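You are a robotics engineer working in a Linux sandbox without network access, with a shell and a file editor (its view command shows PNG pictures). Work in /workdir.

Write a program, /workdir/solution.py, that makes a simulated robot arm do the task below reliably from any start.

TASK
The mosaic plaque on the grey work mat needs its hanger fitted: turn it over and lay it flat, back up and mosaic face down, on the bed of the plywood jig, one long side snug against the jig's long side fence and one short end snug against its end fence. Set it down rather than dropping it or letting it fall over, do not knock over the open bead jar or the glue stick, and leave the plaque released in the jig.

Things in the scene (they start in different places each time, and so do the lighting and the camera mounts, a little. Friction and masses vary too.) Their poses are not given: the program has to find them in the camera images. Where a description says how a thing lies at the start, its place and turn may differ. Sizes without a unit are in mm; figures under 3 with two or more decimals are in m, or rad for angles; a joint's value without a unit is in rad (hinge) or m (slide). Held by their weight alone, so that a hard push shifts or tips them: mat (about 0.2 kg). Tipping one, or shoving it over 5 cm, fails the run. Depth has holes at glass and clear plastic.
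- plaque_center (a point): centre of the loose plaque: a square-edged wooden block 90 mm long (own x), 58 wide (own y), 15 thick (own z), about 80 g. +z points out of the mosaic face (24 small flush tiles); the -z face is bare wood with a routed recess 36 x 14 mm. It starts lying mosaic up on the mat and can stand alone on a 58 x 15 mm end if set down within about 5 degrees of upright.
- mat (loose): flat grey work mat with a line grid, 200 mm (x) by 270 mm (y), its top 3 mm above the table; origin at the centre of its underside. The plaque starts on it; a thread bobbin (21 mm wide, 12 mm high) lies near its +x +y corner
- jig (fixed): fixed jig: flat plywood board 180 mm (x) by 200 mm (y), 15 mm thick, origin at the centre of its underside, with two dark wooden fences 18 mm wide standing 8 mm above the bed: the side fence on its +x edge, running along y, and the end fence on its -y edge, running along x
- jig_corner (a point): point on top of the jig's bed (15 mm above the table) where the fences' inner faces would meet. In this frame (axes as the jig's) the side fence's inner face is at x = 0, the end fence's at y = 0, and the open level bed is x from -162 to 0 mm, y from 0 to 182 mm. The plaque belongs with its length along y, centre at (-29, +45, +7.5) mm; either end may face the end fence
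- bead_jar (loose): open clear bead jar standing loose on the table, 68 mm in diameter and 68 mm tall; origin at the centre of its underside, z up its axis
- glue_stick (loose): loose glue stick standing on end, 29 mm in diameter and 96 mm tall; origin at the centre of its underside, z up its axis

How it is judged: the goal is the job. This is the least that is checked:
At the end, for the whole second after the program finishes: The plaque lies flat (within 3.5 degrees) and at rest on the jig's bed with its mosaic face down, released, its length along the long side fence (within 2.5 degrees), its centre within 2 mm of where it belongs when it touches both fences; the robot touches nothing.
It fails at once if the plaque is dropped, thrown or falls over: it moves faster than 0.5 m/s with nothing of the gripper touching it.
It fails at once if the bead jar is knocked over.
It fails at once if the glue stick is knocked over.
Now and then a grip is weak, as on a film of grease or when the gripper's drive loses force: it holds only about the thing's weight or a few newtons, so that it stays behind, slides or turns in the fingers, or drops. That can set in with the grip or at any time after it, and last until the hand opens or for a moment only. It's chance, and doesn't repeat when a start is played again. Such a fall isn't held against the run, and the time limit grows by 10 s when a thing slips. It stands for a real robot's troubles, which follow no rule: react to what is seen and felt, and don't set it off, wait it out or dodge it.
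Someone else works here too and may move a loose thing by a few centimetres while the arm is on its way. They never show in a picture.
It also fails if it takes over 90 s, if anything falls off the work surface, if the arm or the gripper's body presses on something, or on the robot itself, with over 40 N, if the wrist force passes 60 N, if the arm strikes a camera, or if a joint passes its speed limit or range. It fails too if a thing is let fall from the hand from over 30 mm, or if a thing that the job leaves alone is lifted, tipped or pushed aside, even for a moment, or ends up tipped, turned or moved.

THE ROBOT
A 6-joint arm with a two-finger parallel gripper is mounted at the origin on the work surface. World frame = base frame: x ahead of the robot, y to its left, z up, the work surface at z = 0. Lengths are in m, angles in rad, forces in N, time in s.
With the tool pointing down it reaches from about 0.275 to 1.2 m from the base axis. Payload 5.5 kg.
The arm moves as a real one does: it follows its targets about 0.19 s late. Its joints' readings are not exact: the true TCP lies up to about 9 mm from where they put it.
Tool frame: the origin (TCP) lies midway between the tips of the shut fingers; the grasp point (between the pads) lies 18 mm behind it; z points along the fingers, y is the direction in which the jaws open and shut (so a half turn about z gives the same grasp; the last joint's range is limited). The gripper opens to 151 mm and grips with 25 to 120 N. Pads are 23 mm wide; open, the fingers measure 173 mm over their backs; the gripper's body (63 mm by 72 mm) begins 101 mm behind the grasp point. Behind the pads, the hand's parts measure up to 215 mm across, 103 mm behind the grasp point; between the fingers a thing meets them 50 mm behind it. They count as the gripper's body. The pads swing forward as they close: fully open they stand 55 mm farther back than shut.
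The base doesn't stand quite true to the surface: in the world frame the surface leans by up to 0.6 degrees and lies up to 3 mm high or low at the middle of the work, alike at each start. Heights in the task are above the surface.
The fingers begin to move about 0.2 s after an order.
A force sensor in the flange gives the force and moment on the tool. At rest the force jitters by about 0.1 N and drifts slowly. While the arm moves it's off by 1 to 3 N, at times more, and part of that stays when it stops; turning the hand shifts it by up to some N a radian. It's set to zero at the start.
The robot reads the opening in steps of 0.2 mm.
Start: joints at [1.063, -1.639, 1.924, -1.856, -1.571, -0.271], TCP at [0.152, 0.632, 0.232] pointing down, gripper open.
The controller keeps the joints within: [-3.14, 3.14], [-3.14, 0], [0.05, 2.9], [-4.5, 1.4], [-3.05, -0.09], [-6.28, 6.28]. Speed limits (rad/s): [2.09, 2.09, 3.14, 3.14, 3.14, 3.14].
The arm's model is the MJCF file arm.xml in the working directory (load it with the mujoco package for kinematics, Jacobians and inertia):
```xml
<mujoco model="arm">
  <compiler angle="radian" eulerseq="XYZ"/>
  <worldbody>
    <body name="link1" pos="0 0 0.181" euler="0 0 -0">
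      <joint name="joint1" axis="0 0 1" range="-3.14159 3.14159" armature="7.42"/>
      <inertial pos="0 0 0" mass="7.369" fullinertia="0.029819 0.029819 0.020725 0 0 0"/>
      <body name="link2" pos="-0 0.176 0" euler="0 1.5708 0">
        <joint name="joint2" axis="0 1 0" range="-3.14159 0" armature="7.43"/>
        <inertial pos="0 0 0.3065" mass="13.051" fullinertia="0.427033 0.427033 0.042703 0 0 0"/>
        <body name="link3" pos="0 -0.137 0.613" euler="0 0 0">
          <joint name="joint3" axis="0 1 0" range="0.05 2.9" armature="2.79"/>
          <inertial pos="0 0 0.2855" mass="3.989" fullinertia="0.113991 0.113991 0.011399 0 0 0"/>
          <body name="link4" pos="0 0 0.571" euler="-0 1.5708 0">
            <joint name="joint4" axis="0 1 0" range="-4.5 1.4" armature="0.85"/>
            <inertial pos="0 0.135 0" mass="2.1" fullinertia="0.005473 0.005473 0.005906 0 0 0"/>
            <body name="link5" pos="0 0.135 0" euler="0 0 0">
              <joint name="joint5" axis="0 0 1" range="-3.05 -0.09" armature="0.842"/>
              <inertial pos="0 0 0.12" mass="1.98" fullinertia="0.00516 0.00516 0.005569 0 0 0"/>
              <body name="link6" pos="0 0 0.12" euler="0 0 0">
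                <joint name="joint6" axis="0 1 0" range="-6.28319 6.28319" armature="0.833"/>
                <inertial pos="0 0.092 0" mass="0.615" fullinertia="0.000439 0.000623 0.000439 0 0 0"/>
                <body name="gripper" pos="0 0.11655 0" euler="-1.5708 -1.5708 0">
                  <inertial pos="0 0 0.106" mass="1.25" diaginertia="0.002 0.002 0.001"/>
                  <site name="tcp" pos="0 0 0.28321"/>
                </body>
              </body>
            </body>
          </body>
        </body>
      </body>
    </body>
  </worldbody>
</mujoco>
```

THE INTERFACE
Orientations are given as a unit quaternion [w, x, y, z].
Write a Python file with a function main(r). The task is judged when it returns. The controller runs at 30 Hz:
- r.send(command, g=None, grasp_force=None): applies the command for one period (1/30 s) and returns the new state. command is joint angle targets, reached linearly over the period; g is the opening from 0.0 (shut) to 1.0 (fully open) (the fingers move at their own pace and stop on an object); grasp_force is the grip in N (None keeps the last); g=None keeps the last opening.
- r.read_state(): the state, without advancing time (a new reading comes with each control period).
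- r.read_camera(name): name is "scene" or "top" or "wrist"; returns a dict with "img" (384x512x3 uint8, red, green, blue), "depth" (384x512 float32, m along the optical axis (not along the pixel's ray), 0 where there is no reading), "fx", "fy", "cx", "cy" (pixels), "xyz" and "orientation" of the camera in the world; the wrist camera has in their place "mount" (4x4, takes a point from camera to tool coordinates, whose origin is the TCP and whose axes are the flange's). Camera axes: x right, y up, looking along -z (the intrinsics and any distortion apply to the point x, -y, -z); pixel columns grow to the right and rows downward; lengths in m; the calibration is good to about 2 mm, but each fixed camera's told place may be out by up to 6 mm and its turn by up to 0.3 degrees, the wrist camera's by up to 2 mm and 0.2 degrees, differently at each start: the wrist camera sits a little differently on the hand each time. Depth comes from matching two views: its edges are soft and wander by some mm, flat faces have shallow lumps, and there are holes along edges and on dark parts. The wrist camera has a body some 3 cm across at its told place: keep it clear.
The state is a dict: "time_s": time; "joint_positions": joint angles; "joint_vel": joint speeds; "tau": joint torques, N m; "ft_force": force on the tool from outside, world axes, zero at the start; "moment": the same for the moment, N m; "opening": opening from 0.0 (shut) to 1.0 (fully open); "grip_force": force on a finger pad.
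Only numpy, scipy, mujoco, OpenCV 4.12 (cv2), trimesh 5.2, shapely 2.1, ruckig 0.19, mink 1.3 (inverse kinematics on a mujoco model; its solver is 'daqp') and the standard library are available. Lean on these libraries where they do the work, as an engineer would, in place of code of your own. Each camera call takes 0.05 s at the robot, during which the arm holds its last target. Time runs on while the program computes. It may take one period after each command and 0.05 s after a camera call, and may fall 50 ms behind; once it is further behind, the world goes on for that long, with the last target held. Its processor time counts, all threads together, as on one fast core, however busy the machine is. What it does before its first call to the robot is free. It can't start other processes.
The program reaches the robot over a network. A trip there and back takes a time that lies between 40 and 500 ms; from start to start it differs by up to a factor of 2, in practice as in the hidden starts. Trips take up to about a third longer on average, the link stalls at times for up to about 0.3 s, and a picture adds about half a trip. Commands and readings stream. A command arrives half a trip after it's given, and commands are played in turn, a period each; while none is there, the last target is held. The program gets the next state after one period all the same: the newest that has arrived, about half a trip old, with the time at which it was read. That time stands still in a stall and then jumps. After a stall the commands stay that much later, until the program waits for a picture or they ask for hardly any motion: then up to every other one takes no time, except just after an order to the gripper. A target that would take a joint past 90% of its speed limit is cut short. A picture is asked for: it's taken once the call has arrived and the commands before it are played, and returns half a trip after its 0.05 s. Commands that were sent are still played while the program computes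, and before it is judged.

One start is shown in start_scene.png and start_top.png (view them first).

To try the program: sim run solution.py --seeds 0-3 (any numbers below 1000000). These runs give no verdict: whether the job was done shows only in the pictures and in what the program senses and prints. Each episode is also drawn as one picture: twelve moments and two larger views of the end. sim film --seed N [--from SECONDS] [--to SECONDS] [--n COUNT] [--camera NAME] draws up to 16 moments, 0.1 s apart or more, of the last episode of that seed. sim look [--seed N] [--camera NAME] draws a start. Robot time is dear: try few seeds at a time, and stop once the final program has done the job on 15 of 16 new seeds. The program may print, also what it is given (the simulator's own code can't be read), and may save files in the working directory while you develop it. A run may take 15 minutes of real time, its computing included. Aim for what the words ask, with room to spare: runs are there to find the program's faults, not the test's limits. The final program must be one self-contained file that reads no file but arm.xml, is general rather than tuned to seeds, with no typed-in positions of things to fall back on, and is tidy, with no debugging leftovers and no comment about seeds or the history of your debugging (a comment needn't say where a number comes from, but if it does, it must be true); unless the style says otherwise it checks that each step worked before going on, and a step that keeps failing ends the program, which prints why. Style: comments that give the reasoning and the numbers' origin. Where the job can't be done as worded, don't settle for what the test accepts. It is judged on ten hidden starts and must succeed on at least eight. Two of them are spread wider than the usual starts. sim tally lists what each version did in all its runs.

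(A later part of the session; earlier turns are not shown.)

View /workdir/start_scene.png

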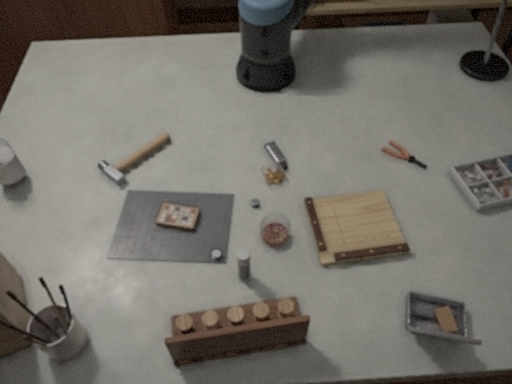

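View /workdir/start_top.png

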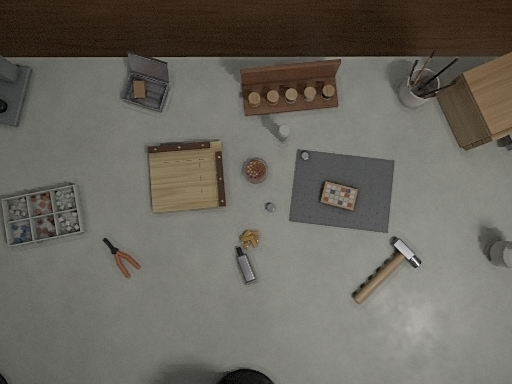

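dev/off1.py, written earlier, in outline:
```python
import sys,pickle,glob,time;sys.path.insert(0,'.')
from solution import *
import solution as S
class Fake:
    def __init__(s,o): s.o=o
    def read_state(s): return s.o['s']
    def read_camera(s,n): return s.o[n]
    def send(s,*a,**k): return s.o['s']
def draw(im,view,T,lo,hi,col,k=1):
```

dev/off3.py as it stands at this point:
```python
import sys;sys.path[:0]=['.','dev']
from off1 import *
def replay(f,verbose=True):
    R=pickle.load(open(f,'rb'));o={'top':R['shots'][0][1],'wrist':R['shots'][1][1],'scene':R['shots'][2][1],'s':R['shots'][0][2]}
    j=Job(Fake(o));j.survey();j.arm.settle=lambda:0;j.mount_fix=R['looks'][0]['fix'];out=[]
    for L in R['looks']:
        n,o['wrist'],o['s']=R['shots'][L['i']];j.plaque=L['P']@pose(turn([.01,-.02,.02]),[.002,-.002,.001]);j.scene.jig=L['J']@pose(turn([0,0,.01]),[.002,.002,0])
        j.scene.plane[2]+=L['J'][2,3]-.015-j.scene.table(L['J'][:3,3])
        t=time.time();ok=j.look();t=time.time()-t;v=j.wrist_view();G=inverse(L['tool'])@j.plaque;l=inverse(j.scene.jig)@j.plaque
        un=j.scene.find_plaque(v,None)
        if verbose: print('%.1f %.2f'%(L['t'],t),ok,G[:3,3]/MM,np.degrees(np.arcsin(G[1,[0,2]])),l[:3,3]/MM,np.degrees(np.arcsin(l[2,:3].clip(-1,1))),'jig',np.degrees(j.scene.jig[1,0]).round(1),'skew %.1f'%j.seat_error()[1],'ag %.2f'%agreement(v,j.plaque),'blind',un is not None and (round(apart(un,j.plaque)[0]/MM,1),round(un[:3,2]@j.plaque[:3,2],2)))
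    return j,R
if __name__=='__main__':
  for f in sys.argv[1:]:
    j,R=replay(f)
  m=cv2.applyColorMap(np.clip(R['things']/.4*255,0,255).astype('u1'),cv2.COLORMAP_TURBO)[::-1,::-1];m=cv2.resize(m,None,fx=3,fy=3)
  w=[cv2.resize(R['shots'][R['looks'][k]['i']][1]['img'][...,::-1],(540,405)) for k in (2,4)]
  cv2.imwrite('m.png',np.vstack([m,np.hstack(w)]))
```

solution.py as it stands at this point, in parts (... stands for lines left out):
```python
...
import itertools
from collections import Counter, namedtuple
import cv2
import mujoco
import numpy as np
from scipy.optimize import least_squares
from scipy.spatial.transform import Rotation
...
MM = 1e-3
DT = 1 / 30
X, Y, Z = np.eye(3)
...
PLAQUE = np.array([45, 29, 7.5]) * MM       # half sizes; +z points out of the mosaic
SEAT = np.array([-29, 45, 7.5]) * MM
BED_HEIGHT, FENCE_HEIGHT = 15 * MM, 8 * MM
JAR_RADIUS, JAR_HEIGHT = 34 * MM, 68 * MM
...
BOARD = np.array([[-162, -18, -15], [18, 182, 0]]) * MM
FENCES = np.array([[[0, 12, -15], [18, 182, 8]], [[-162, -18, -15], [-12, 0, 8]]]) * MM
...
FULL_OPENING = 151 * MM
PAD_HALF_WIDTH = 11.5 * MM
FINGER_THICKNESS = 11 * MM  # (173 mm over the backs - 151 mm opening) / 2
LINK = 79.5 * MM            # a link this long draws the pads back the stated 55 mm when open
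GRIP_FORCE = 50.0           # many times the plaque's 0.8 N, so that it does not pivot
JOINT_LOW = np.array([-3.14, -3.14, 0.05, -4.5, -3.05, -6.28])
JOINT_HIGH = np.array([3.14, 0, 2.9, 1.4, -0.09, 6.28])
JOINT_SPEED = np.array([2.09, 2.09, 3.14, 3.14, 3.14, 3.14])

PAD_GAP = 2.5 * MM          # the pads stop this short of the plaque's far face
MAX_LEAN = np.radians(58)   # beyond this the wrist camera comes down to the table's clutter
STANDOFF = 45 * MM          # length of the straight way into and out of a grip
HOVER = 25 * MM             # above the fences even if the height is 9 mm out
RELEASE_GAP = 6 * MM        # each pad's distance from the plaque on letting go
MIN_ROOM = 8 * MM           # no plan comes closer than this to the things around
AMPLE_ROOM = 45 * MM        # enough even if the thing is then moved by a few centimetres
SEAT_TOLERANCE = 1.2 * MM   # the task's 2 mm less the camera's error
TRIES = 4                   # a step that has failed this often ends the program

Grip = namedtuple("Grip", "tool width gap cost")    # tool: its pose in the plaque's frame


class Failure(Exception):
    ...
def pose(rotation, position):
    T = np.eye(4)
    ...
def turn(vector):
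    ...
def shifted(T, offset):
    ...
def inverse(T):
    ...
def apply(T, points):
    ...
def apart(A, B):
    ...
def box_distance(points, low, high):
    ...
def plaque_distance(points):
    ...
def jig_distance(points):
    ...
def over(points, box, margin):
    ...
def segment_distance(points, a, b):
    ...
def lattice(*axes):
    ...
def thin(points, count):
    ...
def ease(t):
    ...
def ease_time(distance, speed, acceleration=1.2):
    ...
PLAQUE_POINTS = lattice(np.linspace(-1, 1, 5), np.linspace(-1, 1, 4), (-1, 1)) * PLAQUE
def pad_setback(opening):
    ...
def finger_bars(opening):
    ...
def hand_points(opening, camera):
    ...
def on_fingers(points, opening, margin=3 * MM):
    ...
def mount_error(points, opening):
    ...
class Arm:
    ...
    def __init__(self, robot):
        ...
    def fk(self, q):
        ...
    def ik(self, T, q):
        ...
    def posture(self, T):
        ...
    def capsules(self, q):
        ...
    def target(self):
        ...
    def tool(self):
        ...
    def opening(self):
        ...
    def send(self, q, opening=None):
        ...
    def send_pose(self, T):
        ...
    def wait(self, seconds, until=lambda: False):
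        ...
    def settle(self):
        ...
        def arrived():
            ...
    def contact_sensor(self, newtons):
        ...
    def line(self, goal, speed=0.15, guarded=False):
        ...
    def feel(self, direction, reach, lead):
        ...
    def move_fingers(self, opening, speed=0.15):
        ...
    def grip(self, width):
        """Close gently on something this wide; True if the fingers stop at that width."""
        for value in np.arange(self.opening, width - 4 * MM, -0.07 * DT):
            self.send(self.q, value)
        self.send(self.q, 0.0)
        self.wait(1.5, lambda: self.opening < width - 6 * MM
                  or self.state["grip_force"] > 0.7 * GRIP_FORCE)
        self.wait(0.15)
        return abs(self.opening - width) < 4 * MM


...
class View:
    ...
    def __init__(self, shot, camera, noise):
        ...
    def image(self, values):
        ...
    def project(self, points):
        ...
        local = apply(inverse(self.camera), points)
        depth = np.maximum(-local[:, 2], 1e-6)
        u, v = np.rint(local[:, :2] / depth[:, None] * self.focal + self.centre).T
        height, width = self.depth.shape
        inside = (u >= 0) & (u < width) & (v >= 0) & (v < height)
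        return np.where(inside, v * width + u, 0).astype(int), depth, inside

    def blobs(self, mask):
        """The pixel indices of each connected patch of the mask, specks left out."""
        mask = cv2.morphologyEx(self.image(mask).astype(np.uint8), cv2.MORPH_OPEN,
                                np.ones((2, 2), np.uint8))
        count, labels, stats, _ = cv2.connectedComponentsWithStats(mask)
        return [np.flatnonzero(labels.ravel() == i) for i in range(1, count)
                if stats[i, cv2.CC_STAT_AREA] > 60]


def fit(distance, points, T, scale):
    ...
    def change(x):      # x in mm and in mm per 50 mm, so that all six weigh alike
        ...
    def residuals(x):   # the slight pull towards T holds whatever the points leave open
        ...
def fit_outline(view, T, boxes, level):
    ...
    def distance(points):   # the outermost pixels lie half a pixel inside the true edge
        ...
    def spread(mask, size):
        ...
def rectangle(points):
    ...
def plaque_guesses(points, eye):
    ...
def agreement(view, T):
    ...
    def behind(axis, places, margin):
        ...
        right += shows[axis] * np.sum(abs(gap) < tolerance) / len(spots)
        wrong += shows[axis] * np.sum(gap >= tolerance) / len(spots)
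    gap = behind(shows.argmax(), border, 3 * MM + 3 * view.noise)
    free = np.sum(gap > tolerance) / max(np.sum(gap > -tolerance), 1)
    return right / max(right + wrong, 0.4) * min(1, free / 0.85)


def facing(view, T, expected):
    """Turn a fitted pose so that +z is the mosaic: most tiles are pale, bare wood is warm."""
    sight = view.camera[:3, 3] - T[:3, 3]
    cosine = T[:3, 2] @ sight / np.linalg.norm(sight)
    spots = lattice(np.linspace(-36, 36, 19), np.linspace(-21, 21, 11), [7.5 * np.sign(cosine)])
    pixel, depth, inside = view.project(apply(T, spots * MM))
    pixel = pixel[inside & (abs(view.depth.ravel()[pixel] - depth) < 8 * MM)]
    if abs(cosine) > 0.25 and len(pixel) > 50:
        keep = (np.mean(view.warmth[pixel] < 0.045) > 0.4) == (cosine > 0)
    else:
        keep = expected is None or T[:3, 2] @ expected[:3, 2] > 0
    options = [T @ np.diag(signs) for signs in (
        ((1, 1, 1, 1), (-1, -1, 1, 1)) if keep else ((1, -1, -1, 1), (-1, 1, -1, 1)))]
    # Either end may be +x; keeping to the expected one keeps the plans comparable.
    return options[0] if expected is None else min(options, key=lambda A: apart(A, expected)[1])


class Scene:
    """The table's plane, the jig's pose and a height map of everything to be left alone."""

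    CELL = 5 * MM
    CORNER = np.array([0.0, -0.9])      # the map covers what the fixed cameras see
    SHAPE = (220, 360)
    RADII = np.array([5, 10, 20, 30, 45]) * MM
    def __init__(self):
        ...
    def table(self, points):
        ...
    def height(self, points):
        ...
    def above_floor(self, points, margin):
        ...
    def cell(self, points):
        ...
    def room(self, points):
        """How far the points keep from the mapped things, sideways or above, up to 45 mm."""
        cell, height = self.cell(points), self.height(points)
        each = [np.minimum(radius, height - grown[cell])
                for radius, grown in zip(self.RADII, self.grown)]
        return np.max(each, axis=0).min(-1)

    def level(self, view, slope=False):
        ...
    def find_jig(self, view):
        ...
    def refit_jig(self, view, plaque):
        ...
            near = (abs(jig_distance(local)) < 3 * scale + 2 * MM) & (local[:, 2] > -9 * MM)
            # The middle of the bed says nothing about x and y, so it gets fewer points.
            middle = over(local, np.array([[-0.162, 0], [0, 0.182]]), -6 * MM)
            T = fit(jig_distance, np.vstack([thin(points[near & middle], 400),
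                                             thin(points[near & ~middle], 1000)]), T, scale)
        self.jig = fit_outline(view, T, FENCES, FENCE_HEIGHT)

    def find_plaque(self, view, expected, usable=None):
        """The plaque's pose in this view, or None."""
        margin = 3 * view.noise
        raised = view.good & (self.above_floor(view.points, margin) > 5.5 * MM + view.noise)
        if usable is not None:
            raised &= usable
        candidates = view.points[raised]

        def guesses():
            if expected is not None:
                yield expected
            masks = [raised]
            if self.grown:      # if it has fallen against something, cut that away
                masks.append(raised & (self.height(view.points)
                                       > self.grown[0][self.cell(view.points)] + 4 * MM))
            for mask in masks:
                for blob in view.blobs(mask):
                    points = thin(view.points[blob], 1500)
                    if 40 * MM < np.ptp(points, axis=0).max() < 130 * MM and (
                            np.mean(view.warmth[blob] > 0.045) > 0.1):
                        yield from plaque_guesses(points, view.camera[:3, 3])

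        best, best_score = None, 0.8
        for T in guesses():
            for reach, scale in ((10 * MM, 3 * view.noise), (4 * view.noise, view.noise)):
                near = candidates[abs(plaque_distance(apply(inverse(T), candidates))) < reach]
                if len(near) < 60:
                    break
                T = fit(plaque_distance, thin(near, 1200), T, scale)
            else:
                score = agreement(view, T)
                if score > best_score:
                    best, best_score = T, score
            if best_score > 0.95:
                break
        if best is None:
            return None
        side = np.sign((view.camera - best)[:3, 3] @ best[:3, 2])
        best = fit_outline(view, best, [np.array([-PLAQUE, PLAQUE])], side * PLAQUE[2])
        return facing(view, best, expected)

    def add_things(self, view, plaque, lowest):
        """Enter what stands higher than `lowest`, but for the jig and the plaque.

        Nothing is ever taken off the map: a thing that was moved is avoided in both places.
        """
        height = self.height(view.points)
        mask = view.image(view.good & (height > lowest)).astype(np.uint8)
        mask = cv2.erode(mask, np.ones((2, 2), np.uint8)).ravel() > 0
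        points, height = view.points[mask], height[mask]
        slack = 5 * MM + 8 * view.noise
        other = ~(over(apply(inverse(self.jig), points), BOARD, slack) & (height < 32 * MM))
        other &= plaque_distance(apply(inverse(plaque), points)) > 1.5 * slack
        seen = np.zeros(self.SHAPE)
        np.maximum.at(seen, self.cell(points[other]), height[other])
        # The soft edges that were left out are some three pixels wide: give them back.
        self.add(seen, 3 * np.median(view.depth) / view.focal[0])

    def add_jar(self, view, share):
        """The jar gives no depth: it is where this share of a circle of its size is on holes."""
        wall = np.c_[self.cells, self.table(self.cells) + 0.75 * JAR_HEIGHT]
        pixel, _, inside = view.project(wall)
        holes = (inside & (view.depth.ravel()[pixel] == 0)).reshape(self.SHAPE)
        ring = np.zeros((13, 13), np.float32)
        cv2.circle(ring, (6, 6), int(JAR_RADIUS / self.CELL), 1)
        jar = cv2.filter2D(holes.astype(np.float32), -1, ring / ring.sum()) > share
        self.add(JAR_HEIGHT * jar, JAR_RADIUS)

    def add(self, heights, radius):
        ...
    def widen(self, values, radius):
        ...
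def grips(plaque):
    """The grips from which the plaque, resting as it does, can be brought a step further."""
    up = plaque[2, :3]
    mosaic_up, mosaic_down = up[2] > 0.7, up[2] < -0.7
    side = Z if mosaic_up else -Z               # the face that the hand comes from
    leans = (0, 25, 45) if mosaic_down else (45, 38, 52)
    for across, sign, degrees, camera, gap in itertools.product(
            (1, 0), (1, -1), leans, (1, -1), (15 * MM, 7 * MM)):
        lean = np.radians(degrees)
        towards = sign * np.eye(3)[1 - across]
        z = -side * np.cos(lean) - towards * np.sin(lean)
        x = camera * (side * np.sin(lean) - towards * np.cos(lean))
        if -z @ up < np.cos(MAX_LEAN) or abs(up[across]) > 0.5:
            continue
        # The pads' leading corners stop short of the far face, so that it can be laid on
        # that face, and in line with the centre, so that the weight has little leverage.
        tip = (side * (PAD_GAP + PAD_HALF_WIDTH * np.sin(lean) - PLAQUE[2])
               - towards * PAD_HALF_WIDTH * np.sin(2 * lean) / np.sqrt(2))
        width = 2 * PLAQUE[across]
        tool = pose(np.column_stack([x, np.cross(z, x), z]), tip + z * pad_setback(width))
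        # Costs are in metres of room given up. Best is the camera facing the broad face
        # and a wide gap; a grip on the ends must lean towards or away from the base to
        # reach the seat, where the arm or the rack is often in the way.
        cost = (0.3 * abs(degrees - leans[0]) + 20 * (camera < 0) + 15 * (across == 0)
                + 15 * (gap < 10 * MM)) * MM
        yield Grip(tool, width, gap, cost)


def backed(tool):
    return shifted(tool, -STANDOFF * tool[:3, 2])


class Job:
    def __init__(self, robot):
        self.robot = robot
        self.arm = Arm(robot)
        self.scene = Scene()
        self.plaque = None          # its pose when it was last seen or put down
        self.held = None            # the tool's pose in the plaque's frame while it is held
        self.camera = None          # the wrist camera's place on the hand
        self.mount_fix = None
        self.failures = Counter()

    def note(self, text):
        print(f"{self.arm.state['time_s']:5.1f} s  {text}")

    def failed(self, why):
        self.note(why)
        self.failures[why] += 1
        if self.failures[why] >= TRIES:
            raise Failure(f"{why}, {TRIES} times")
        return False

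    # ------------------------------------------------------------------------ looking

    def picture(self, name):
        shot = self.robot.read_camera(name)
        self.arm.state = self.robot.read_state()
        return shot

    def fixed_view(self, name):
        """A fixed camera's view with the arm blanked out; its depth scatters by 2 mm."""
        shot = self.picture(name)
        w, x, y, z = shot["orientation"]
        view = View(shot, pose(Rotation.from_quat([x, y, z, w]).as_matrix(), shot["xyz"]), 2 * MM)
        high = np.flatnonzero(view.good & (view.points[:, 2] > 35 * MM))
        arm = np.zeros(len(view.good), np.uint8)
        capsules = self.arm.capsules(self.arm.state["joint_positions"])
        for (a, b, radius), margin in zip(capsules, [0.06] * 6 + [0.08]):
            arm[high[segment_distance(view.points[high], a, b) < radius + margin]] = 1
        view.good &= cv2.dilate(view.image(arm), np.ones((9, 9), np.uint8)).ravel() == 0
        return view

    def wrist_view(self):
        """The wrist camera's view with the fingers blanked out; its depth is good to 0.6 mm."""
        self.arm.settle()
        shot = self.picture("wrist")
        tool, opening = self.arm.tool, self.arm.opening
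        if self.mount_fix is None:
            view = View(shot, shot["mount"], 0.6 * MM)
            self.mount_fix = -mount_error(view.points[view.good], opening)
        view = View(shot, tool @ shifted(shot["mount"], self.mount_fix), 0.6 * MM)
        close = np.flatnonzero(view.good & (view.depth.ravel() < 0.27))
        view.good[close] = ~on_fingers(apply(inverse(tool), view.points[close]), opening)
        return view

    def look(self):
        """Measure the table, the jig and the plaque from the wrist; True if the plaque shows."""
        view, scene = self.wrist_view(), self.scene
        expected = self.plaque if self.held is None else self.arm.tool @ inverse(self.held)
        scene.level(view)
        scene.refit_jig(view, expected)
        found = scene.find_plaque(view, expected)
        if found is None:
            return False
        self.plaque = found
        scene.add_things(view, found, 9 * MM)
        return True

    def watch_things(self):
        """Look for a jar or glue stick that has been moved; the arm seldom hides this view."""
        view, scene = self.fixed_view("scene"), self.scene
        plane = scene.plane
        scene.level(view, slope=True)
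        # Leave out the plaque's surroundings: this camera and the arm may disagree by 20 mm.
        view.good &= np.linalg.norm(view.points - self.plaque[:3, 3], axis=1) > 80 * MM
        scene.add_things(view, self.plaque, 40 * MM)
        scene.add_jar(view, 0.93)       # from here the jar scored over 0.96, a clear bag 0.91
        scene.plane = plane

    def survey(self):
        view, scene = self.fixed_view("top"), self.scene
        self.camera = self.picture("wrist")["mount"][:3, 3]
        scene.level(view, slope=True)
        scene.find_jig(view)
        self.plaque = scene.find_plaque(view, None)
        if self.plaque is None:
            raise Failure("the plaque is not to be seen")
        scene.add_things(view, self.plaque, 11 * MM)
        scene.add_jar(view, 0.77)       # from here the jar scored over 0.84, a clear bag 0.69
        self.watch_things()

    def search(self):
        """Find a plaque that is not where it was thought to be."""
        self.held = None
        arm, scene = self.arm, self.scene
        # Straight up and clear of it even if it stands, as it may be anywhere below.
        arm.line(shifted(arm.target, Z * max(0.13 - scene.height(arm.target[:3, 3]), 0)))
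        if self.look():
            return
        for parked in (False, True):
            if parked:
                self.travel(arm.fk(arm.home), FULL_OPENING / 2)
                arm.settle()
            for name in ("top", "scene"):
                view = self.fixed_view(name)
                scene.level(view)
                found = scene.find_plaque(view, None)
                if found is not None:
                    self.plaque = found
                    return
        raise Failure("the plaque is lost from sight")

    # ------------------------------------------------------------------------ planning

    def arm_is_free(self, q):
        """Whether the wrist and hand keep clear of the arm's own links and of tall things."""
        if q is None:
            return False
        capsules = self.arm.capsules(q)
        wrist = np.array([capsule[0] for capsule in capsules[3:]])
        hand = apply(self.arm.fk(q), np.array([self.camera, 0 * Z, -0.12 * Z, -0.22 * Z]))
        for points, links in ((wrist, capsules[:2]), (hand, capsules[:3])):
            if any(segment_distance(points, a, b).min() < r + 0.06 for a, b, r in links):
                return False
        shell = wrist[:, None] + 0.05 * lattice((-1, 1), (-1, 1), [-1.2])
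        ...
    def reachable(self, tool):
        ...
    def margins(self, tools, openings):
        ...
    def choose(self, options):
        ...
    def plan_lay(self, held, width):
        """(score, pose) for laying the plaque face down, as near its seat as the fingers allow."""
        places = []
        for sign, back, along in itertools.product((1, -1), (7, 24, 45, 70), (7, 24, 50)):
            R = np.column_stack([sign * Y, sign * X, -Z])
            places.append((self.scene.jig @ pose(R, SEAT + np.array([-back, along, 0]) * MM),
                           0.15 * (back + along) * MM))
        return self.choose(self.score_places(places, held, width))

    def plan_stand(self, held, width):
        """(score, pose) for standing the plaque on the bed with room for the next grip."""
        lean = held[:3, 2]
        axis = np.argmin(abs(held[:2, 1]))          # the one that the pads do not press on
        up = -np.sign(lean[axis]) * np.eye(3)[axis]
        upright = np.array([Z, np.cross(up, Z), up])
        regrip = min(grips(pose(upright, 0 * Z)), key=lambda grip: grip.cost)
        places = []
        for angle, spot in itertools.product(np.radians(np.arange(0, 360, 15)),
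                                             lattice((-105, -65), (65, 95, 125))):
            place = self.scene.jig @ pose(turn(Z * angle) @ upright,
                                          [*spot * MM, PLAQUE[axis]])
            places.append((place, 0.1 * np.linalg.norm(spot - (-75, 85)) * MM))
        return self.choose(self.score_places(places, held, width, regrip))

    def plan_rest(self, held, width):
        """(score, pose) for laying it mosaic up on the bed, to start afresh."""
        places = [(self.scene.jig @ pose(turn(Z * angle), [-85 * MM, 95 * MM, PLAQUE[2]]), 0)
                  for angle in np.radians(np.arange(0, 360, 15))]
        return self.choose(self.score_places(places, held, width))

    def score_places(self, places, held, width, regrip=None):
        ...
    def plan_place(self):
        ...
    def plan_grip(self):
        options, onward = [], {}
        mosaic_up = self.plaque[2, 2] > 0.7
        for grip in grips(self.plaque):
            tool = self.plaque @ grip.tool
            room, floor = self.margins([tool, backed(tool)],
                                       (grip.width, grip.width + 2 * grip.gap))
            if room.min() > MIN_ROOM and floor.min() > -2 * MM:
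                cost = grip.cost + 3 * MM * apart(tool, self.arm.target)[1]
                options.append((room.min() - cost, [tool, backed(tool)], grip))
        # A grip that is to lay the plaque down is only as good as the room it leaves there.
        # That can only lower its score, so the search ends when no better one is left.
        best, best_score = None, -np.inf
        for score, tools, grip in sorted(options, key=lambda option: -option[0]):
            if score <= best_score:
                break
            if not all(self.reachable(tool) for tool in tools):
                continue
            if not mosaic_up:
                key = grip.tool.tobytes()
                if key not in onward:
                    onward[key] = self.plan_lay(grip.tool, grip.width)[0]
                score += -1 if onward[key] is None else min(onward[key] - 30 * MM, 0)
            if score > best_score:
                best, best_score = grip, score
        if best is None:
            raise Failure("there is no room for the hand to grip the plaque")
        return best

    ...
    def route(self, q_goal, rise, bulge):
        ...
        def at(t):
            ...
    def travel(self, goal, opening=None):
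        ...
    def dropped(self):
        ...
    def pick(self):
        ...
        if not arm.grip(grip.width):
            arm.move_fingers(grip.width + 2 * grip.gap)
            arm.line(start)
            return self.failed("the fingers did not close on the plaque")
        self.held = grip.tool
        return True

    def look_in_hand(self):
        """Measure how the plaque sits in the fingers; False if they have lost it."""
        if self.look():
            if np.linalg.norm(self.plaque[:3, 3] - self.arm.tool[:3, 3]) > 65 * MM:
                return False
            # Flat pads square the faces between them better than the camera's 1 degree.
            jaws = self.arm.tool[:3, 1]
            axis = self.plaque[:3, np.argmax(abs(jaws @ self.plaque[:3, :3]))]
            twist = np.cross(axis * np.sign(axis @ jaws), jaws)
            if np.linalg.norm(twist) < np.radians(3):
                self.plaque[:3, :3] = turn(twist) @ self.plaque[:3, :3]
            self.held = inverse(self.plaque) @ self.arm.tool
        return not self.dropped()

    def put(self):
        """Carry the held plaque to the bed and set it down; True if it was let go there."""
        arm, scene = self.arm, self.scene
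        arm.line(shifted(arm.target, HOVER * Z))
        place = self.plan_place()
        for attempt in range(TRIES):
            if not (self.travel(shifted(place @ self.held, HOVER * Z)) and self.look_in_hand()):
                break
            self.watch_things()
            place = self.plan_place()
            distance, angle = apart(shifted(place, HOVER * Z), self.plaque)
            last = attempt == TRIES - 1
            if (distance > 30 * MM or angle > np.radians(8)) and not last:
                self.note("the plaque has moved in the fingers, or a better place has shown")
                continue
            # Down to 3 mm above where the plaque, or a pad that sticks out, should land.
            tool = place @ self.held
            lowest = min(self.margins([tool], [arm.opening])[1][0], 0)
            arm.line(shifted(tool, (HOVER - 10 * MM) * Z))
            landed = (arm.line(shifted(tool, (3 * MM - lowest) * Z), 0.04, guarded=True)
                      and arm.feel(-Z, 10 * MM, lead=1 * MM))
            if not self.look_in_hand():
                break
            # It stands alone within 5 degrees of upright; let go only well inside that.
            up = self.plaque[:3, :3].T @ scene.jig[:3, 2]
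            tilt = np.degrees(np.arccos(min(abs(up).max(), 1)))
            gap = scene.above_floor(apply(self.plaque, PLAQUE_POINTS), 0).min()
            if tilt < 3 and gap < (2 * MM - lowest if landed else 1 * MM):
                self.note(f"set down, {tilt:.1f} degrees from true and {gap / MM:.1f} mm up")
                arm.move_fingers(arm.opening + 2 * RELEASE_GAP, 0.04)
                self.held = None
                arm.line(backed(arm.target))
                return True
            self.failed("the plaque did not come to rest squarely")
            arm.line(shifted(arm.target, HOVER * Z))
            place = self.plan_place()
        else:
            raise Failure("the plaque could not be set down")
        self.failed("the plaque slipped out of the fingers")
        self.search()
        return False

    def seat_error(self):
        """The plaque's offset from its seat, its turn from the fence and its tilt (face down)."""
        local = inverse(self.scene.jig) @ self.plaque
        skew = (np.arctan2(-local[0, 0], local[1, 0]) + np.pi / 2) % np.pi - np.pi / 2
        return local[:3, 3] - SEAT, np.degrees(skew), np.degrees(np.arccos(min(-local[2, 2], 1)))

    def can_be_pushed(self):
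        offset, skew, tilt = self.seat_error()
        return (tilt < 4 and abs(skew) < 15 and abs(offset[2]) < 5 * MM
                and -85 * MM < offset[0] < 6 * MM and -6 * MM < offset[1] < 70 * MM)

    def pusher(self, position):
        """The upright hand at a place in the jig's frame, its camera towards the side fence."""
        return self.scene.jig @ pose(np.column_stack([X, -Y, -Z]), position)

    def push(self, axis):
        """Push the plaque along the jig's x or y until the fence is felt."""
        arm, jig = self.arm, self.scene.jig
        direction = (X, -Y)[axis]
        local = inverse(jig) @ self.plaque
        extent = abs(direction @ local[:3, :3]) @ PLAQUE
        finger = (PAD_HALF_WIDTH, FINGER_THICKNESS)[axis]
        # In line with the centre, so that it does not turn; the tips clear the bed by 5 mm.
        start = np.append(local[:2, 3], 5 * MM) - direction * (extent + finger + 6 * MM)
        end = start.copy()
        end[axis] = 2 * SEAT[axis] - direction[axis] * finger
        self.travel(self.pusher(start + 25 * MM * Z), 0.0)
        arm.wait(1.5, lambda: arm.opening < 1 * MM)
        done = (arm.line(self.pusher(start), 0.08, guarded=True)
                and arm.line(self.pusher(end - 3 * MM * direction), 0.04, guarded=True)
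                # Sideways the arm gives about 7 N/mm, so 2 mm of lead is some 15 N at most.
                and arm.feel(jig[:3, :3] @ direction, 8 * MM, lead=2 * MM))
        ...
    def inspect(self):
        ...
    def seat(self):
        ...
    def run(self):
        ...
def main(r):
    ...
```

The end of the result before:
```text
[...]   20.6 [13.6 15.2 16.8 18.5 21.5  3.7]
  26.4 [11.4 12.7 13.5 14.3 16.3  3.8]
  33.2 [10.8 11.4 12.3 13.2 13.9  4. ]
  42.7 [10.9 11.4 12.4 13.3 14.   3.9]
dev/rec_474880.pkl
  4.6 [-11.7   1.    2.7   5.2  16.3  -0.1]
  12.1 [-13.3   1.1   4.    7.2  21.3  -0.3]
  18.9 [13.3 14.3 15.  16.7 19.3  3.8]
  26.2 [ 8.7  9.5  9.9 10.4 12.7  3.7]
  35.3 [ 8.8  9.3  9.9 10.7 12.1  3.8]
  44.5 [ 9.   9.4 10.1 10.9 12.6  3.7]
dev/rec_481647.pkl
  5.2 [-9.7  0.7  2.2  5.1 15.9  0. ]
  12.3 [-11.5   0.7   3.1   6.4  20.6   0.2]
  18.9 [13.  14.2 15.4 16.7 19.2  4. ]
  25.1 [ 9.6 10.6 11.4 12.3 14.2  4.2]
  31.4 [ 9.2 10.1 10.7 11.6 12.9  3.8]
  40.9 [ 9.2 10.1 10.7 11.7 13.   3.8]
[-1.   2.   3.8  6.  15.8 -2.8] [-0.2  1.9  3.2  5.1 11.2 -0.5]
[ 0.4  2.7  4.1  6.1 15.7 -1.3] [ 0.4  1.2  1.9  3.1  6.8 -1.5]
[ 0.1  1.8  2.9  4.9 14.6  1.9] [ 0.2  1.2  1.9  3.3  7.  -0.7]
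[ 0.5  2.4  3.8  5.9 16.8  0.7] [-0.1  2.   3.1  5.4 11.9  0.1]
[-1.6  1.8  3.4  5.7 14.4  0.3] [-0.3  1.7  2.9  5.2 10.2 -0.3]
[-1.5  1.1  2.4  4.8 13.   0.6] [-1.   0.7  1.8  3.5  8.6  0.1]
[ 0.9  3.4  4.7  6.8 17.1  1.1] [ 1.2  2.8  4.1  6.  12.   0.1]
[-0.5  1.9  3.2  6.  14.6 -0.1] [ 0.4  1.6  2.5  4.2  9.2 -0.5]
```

```bash
cd /workdir; python - <<'E'
s=open('solution.py').read()
def between(a,b,new):
    global s
    i=s.index(a);j=s.index(b,i);s=s[:i]+new+s[j:]
def rep(a,b):
    global s
    assert s.count(a)==1,(s.count(a),a);s=s.replace(a,b)

between("def facing(","    options = [T @ np.diag(signs)",'''def facing(view, T, expected):
    """Turn a fitted pose so that +z is the mosaic, going by the broad face that shows."""
    cosine = squareness(view, T)
    spots = lattice(np.linspace(-38, 38, 39), np.linspace(-22, 22, 23), [7.5 * np.sign(cosine)])
    pixel, depth, inside = view.project(apply(T, spots * MM))
    seen = inside & (abs(view.depth.ravel()[pixel] - depth) < 9 * MM)
    recess = seen & (abs(spots[:, :2]) < (15, 4.5)).all(1)
    if abs(cosine) < GRAZING or seen.sum() < 200:
        keep = expected is None or T[:3, 2] @ expected[:3, 2] > 0
    else:
        if view.noise < 1 * MM and recess.sum() > 25:
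            # The back's recess measures 4 mm deep, and depth does not depend on the light.
            level = abs(apply(inverse(T), view.points[pixel])[:, 2])
            mosaic = np.median(level[seen]) - np.median(level[recess]) < 2 * MM
        else:
            # The least warm places measured under 0.02 on the tiles and over 0.08 on the back.
            mosaic = np.percentile(view.warmth[pixel[seen]], 3) < WOOD
        keep = mosaic == (cosine > 0)
''')
rep('def facing(','''def squareness(view, T):
    """Cosine of the angle between the plaque's +z and the way to the camera."""
    sight = (view.camera - T)[:3, 3]
    return T[:3, 2] @ sight / np.linalg.norm(sight)


def facing(''')
rep("""        side = np.sign((view.camera - best)[:3, 3] @ best[:3, 2])
        best = fit_outline(view, best, [np.array([-PLAQUE, PLAQUE])], side * PLAQUE[2])
""","""        cosine = squareness(view, best)
        if abs(cosine) > GRAZING:
            best = fit_outline(view, best, [np.array([-PLAQUE, PLAQUE])],
                               np.sign(cosine) * PLAQUE[2])
""")
rep("np.mean(view.warmth[blob] > 0.045)","np.mean(view.warmth[blob] > WOOD)")
rep("""TRIES = 4 ""","""WOOD = 0.045                # a View's warmth above which a pixel may be wood
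GRAZING = 0.25              # a face seen at a smaller cosine than this is too thin to judge
TRIES = 4 """)
rep("MIN_ROOM = 8 * MM ","MIN_ROOM = 4 * MM ")
rep("AMPLE_ROOM = 45 * MM        # enough even if the thing is then moved by a few centimetres\n","")
rep('''"""How far the points keep from the mapped things, sideways or above, up to 45 mm."""''','''"""How far the points keep from the mapped things, sideways or above.

        It counts up to 45 mm, which is enough even if a thing is moved by a few centimetres.
        """''')
rep("    def find_plaque(self, view, expected, usable=None):","    def find_plaque(self, view, expected):")
rep("""        if usable is not None:
            raised &= usable
""","")
rep("""        Nothing is ever taken off the map: a thing that was moved is avoided in both places.
""","""        Tall things stay on the map, so one that was moved is avoided in both places.
""")
rep("    def add_jar(",'''    def trim(self, view, centre):
        """Take the fixed cameras' blur off low things near `centre`, where bare floor shows."""
        bare = view.points[view.good & (self.above_floor(view.points, 0) < 6 * MM)]
        cell = self.cell(bare[np.linalg.norm(bare - centre, axis=1) < 0.11])
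        self.things[cell] *= self.things[cell] > 35 * MM

    def add_jar(''')
rep("""        scene.add_things(view, found, 9 * MM)
""","""        scene.trim(view, found[:3, 3])
        scene.add_things(view, found, 8 * MM)
""")
rep("self.add(seen, 3 * np.median(view.depth) / view.focal[0])","self.add(seen, 3 * np.median(view.depth) / view.focal[0])")

# arm masking for both kinds of view
between("        high = np.flatnonzero(view.good","    def wrist_view(",'''        # Behind the pads the hand reaches 108 mm from its axis.
        *arm, (flange, tip, _) = self.arm.capsules(self.arm.state["joint_positions"])
        view.blank_capsules(arm + [(flange, tip, 0.07)])
        return view

''')
rep("""        view.good[close] = ~on_fingers(apply(inverse(tool), view.points[close]), opening)
""","""        view.blank(close[on_fingers(apply(inverse(tool), view.points[close]), opening)], 2)
        view.blank_capsules(self.arm.capsules(self.arm.state["joint_positions"])[:3])
""")
rep("    def blobs(self, mask):",'''    def blank(self, pixels, fringe):
        """Leave out these pixels, and a fringe round them for their soft edges."""
        mask = np.zeros(len(self.good), np.uint8)
        mask[pixels] = 1
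        self.good &= cv2.dilate(self.image(mask), np.ones((2 * fringe + 1,) * 2)).ravel() == 0

    def blank_capsules(self, capsules):
        """Leave out what is within 60 mm of the arm's links and off the table."""
        high = np.flatnonzero(self.good & (self.points[:, 2] > 35 * MM))
        near = [segment_distance(self.points[high], a, b) < r + 0.06 for a, b, r in capsules]
        self.blank(high[np.any(near, axis=0)], 4)

    def blobs(self, mask):''')

rep('''something this wide; True if the fingers stop at that width."""''','''something this wide; True if the fingers squeeze at that width."""''')
rep("        return abs(self.opening - width) < 4 * MM","        return abs(self.opening - width) < 4 * MM and self.state[\"grip_force\"] > 0.7 * GRIP_FORCE")

# grips
rep("""    for across, sign, degrees, camera, gap in itertools.product(
            (1, 0), (1, -1), leans, (1, -1), (15 * MM, 7 * MM)):
""","""    # (gap beside each pad, extra height): usual, for a tight place, and to clear a fence.
    fits = np.array([(15, 0), (7, 0), (7, 6)]) * MM
    for across, sign, degrees, camera, (gap, extra) in itertools.product(
            (1, 0), (1, -1), leans, (1, -1), fits):
""")
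rep("side * (PAD_GAP + PAD","side * (PAD_GAP + extra + PAD")
rep("+ 15 * (gap < 10 * MM)) * MM","+ 15 * (gap < 10 * MM) + 30 * (extra > 0)) * MM")
rep("""        # Costs are in metres of room given up. Best is the camera facing the broad face
        # and a wide gap; a grip""","""        # A cost is the room worth giving up to avoid it. Best is the camera facing the broad
        # face and the usual fit; a grip""")
rep("""; a grip on the ends must lean towards or away from the base to
        # reach the seat, where the arm or the rack is often in the way.""","""; a grip on the ends must lean towards or away from the base
        # to reach the seat, where the arm or the rack is often in the way.""")
rep("up = -np.sign(lean[axis]) * np.eye(3)[axis]","up = -np.copysign(1, lean[axis]) * np.eye(3)[axis]")
rep("""                           0.15 * (back + along) * MM))
""","""                           0.15 * (back + along) * MM))
        # Failing that, anyhow on the bed, from where an upright grip can move it.
        places += [(place, 0.06) for place in self.mid_bed(np.diag([1, -1, -1]))]
""")
rep("""        places = [(self.scene.jig @ pose(turn(Z * angle), [-85 * MM, 95 * MM, PLAQUE[2]]), 0)
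                  for angle in np.radians(np.arange(0, 360, 15))]
        return self.choose(self.score_places(places, held, width))
""","""        places = [(place, 0) for place in self.mid_bed(np.eye(3))]
        return self.choose(self.score_places(places, held, width))

    def mid_bed(self, flat):
        return [self.scene.jig @ pose(turn(Z * angle) @ flat, [-85 * MM, 95 * MM, PLAQUE[2]])
                for angle in np.radians(np.arange(0, 360, 30))]
""")
between("        options, onward = [], {}","        mosaic_up","        options = []\n")
between("                key = grip.tool.tobytes()","            if score > best_score:","""                onward = self.plan_lay(grip.tool, grip.width)[0]
                score += -1 if onward is None else min(onward - 30 * MM, 0)
""")
between("    def search(self):","    # ------------------------------------------------------------------------ planning",'''    def search(self):
        """Find a plaque that is not where it was thought to be."""
        self.held = None
        arm, scene = self.arm, self.scene
        # Straight up, higher than the plaque or the glue stick can stand.
        arm.line(shifted(arm.target, Z * max(0.13 - scene.height(arm.target[:3, 3]), 0)), 0.3)
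        if self.look():
            return
        for parked, name in itertools.product((False, True), ("top", "scene")):
            if parked and name == "top":        # the arm itself may be hiding it
                self.travel(arm.fk(arm.home))
                arm.settle()
            view = self.fixed_view(name)
            scene.level(view)
            found = scene.find_plaque(view, None)
            if found is None:
                continue
            # A grip among other things cannot be planned from so far away: look from close by.
            self.plaque = found
            outward = found[:3, 3] * (1, 1, 0) / np.linalg.norm(found[:2, 3])
            above = found[:3, 3] - 0.02 * outward
            above[2] = scene.table(above) + 0.14
            self.travel(pose(np.column_stack([outward, np.cross(-Z, outward), -Z]), above),
                        0.6 * FULL_OPENING)
            self.look()
            return
        raise Failure("the plaque is lost from sight")

''')
between("    def look_in_hand(self):","    def seat_error(self):",'''    def look_in_hand(self):
        """Measure how the plaque sits in the fingers; False if they have lost it."""
        seen = self.look()
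        tool = self.arm.tool
        if self.dropped() or (seen and apart(self.plaque, tool)[0] > 70 * MM):
            return False
        if not seen:        # the fingers are still held apart, so it is there
            self.plaque = tool @ inverse(self.held)
        # Flat pads square the faces between them better than the camera's 1 degree.
        jaws = tool[:3, 1]
        axis = self.plaque[:3, np.argmax(abs(jaws @ self.plaque[:3, :3]))]
        twist = np.cross(axis * np.sign(axis @ jaws), jaws)
        if np.linalg.norm(twist) < np.radians(3):
            self.plaque = pose(turn(twist) @ self.plaque[:3, :3], self.plaque[:3, 3])
        self.held = inverse(self.plaque) @ tool
        return True

    def rests_as(self, place, slack):
        """Whether the plaque is as level as at `place`, and no more than `slack` higher."""
        up = place[2, :3] @ self.plaque[2, :3]
        lowest = [self.scene.height(apply(T, PLAQUE_POINTS)).min() for T in (self.plaque, place)]
        # It stands alone within 5 degrees of upright; 3 leaves room for the camera's error.
        return up > np.cos(np.radians(3)) and lowest[0] - lowest[1] < slack

    def let_go(self):
        self.arm.move_fingers(self.arm.opening + 2 * RELEASE_GAP, 0.04)
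        self.held = None
        if not self.arm.line(backed(self.arm.target), guarded=True):
            raise Failure("the hand is caught on something")

    def lower(self, place):
        """From just above a place, lower the plaque until it is felt to land; True if it is."""
        arm, tool = self.arm, place @ self.held
        early = -min(self.margins([tool], [arm.opening])[1][0], 0)  # a pad may land first
        arm.line(shifted(tool, (HOVER - 10 * MM + early) * Z))
        # The camera has the height to about 1 mm, so the creep starts 3 mm above it. Straight
        # down the arm is stiffest, at 35 N/mm, so the lead is 1 mm.
        return (arm.line(shifted(tool, (3 * MM + early) * Z), 0.04, guarded=True)
                and arm.feel(-Z, 6.5 * MM, lead=1 * MM)), early

    def put(self):
        """Lift the gripped plaque, carry it to the bed and let go once it rests there."""
        arm, origin, gripped = self.arm, self.plaque, self.held
        arm.line(shifted(arm.target, HOVER * Z))
        if not self.look_in_hand():
            return self.lost()
        distance, angle = apart(self.held, gripped)
        weak = distance > 6 * MM or angle > np.radians(6)
        if weak:
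            self.failed("the plaque slid in the fingers as it was lifted")
            if self.rests_as(origin, 2 * MM):
                return self.let_go()

        def plan():     # a grip that has slipped is not trusted with a carry if it can go back
            back = weak and self.choose(self.score_places([(origin, 0)], self.held, arm.opening))
            return origin if back and back[1] is not None else self.plan_place()

        place = plan()
        while True:
            if not (self.travel(shifted(place @ self.held, HOVER * Z)) and self.look_in_hand()):
                return self.lost()
            self.watch_things()
            place = plan()
            distance, angle = apart(shifted(place, HOVER * Z), self.plaque)
            if distance > 35 * MM or angle > np.radians(10):
                self.failed("the plaque is not over its place")
                continue
            felt, early = self.lower(place)
            if not self.look_in_hand():
                return self.lost()
            # In a weak grip it slides rather than being felt, and the picture must decide.
            if self.rests_as(place, 2.5 * MM + early if felt else 1 * MM):
                self.note("set down" if felt else "set down, sliding in the fingers")
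                return self.let_go()
            self.failed("the plaque did not come to rest squarely")
            arm.line(shifted(arm.target, HOVER * Z))
            place = plan()

    def lost(self):
        self.failed("the plaque slipped out of the fingers")
        self.search()

''')
rep("-85 * MM < offset[0] < 6 * MM and -6 * MM < offset[1] < 70 * MM","-65 * MM < offset[0] < 6 * MM and -6 * MM < offset[1] < 60 * MM")
rep("""    def can_be_pushed(self):
""",'''    def can_be_pushed(self):
        """Face down on the bed, roughly in line, with bed left for the fingers behind it."""
''')
open('solution.py','w').write(s)
E
cat > dev/mock.py <<'E'
import sys;sys.path[:0]=['.','dev']
from off1 import *
import traceback
snaps=[pickle.load(open(f,'rb')) for f in sorted(glob.glob('dev/snap*'))]
class Rob(Fake):
    def __init__(s,o): s.o=o;s.st=dict(o['s']);s.st['time_s']=0;s.vmax=0;s.job=None;s.minroom=1;s.n=0
    def read_state(s): return s.st
    def send(s,q,g=None,grasp_force=None):
        st=dict(s.st);s.vmax=max(s.vmax,np.max(abs(q-st['joint_positions'])/JOINT_SPEED)*30);st['joint_positions']=q;st['time_s']+=DT
        if g is not None: st['opening']=g
        s.st=st;return st
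def trial(k,mode):
    rng=np.random.default_rng(k);r=Rob(snaps[k%12]);j=Job(r);j.survey();j.note=lambda t:notes.append(t);notes=[];sc=j.scene
    def free(T,pts,m): return sc.room(apply(T,pts))>m
    JP=lattice(np.linspace(-.162,.018,12),np.linspace(-.018,.182,12),[-.014])
    if mode=='wide':
        side=np.sign(sc.jig[1,3]+.05)
        for _ in range(1000):
            c=np.array([rng.uniform(.40,.70),side*rng.uniform(.1,.42),0]);R=turn(Z*rng.uniform(-.6,.6));c-=R@BOARD.mean(0);c[2]=sc.table(c)+.015
            if free(pose(R,c),JP,.008): sc.jig=pose(R,c);break
        for _ in range(1000):
            c=np.array([rng.uniform(.38,.72),-side*rng.uniform(.1,.42),0]);c[2]=sc.table(c)+.0105;P=pose(turn(Z*(np.pi/2+rng.uniform(-1.1,1.1))),c)
            if free(P,PLAQUE_POINTS*[1.8,2,1],.02) and not over(apply(inverse(sc.jig),c[None]),BOARD,.09)[0]: break
    else:
        p0=j.plaque[:3,3];p1=apply(sc.jig,np.array([[-.07,.08,0]]))[0]
        for _ in range(1000):
            c=p0+(p1-p0)*rng.choice([rng.uniform(0,1),1])+np.r_[rng.normal(0,.04,2),0]
            f=rng.choice(4,p=[.4,.4,.1,.1]);R=turn(Z*rng.uniform(0,6.3))@[np.eye(3),turn(X*np.pi),turn(X*np.pi/2),turn(Y*np.pi/2)][f]
            P=pose(R,c);h=sc.above_floor(apply(P,PLAQUE_POINTS),0);P[2,3]-=h.min();h-=h.min()
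            if np.sum(h<.001)>=np.sum(apply(P,PLAQUE_POINTS)[:,2]<apply(P,PLAQUE_POINTS)[:,2].min()+.001) and np.ptp(np.sort(h)[:8])<.001 and free(P,PLAQUE_POINTS,.001):break
    j.plaque=P;a=j.arm
    def look():
        if j.held is not None: j.plaque=a.tool@inverse(j.held)
        r.st['time_s']+=.6;return True
    j.look=look;j.watch_things=lambda:0
    def grip(w): a.send(a.q,w-.002);r.st['time_s']+=1;return True
    a.grip=grip
    def feel(d,reach,lead): a.line(shifted(a.target,d*.003));r.st['time_s']+=1.2;return True
    a.feel=feel
    _t=j.travel;rooms=[]
    def tr(goal,opening=None):
        rooms.append(j.margins([goal],[opening or a.opening])[0][0]);return _t(goal,opening)
    j.travel=tr;j.survey=lambda:0;t=time.time();res='ok'
    try: j.run()
    except Failure as e: res=str(e)
    except Exception: res=traceback.format_exc()
    return k,res,round(r.st['time_s']),round(r.vmax,2),round(time.time()-t,1),round(min(rooms+[1])*1000),notes.count('set down'),(P[:3,3]/MM).round(),P[2,:3].round(),round(np.degrees(np.arctan2(P[1,0],P[0,0]))),(inverse(sc.jig)@P)[:2,3]/MM,sc.jig[:2,3]/MM,[n for n in notes if not n.startswith(('set','off'))]
if __name__=='__main__':
    from multiprocessing import Pool
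    mode=sys.argv[1];R=Pool(4).starmap(trial,[(k,mode) for k in range(int(sys.argv[2]))])
    for x in R:
        if x[1]!='ok' or x[2]>55 or x[5]<20 or x[4]>4 or x[3]>.8 or x[-1]: print(*x)
    print(sum(x[1]=='ok' for x in R),len(R),np.mean([x[2] for x in R]))
E
export OMP_NUM_THREADS=1; python dev/off3.py dev/rec_458264.pkl; python dev/mock.py wide 120
```

```bash
cd /workdir; export OMP_NUM_THREADS=1; python dev/mock.py drop 120
```

```text
5.0 0.24 True [-8.2  6.3 31.5] [ 5.1 -1.1] [  35.6 -428.9   -2.2] [ 0.7  1.1 88.7] jig 2.3 skew -2.0 ag 0.99 blind (np.float64(0.1), np.float64(1.0))
7.2 0.29 True [-7.4  0.2 -8.6] [0.5 0.2] [  35.8 -428.2   -2.2] [ 0.7  0.9 88.8] jig 2.3 skew -1.4 ag 1.00 blind (np.float64(0.0), np.float64(1.0))
12.5 0.55 True [-8.2 -0.6 -8.8] [-0.2 -0.1] [-71.6  93.2  68.5] [89.6 -0.4 -0.1] jig 1.8 skew -76.3 ag 0.99 blind (np.float64(0.0), np.float64(1.0))
15.0 0.58 True [-8.5  0.1 -9.1] [-0.5 -0.2] [-64.1  95.6  45.6] [-89.5   0.5   0.1] jig 1.4 skew 79.4 ag 0.99 blind (np.float64(0.2), np.float64(1.0))
17.0 0.83 True [-7.2  1.2 35.5] [-0.4  0. ] [-63.7  94.6  45.3] [-89.6   0.4   0.2] jig 1.5 skew 58.9 ag 0.99 blind (np.float64(0.0), np.float64(1.0))
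19.0 0.58 True [-7.8 -0.1 -8.6] [-0.6 -0. ] [-64.2  95.3  45. ] [89.4  0.6  0. ] jig 1.4 skew -87.9 ag 0.99 blind (np.float64(0.1), np.float64(1.0))
22.2 0.71 True [-5.3  0.4 34.9] [-0.   0.1] [-64.   93.6  45.1] [89.9  0.1  0. ] jig 1.6 skew -70.5 ag 0.99 blind (np.float64(0.0), np.float64(1.0))
24.4 0.74 True [-8.  -1.  -8.5] [-0.3 -0.1] [-62.7  93.5  45. ] [89.7 -0.2  0.1] jig 1.7 skew 70.7 ag 0.99 blind (np.float64(0.2), np.float64(1.0))
29.6 0.59 True [-8.4 -0.6 -8.5] [-0.1 -0.2] [-53.3  50.6  32.2] [  0.    0.1 -89.9] jig 1.4 skew 0.3 ag 1.00 blind (np.float64(0.0), np.float64(1.0))
32.2 0.63 True [-8.  -0.2 -8.1] [-0.2 -0. ] [-52.2  52.9   7.5] [  0.   0. -90.] jig 1.5 skew -0.2 ag 1.00 blind (np.float64(0.0), np.float64(1.0))
38.2 0.73 True [47.3 -0.7 28.2] [89.5 -0.3] [-54.1  52.    7.5] [  0.   -0.2 -89.8] jig 1.6 skew 0.3 ag 1.00 blind (np.float64(0.0), np.float64(1.0))
47.5 0.52 True [45.5 -0.2 30.1] [89.7  0.2] [-28.3  44.5   7.4] [  0.2  -0.2 -89.8] jig 1.2 skew 0.1 ag 1.00 blind (np.float64(0.0), np.float64(1.0))
31 a short straight move leaves the arm's reach 14 0.68 0.4 45 1 [397. 156.   4.] [0. 0. 1.] 150 [-443.2  409.1] [ 560.  -424.4] []
61 a short straight move leaves the arm's reach 15 0.66 0.4 45 1 [621. 239.  11.] [0. 0. 1.] 153 [154.  633.3] [ 599.5 -412.6] []
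118 120 39.725
/workdir/solution.py:1247: RuntimeWarning: invalid value encountered in arccos
  return local[:3, 3] - SEAT, np.degrees(skew), np.degrees(np.arccos(min(-local[2, 2], 1)))
/workdir/solution.py:1247: RuntimeWarning: invalid value encountered in arccos
  return local[:3, 3] - SEAT, np.degrees(skew), np.degrees(np.arccos(min(-local[2, 2], 1)))
/workdir/solution.py:1247: RuntimeWarning: invalid value encountered in arccos
  return local[:3, 3] - SEAT, np.degrees(skew), np.degrees(np.arccos(min(-local[2, 2], 1)))
/workdir/solution.py:1247: RuntimeWarning: invalid value encountered in arccos
  return local[:3, 3] - SEAT, np.degrees(skew), np.degrees(np.arccos(min(-local[2, 2], 1)))
```

```text
0 a short straight move leaves the arm's reach 12 0.59 0.2 45 1 [438. 297.  41.] [0. 1. 0.] -31 [-44.4  85.8] [477.1 208.3] []
18 there is no room for the hand to grip the plaque 0 0 0.0 1000 0 [608. -56.  51.] [-1.  0.  0.] -156 [  60.9 -188.1] [589.  140.2] []
19 there is no room for the hand to grip the plaque 0 0 0.0 1000 0 [ 414. -283.   52.] [-1.  0.  0.] -25 [-92.1 105.3] [ 506.3 -388.3] []
50 ok 26 0.64 0.4 13 1 [ 565. -120.   47.] [-1.  0.  0.] -151 [  -9.3 -330.6] [564.2 210.3] []
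80 there is no room for the hand to grip the plaque 0 0 0.1 1000 0 [549.  19.  13.] [ 0.  0. -1.] 81 [-91.3 -84.6] [641.7 102.5] []
104 there is no room for the hand to grip the plaque 0 0 0.0 1000 0 [ 549. -100.   35.] [0. 1. 0.] 40 [ -90.2 -203.9] [641.7 102.5] []
109 there is no room for the hand to grip the plaque 0 0 0.1 1000 0 [ 421. -152.   57.] [-1.  0.  0.] -5 [-71.8  71.2] [ 490.  -226.2] []
113 the plaque is not snug in the corner, 4 times 42 0.75 0.4 45 0 [ 501. -134.   26.] [ 0.  0. -1.] -63 [-48.1  91.1] [ 568.1 -212. ] ['the plaque is not snug in the corner', 'the plaque is not snug in the corner', 'the plaque is not snug in the corner', 'the plaque is not snug in the corner']
113 120 27.491666666666667
```

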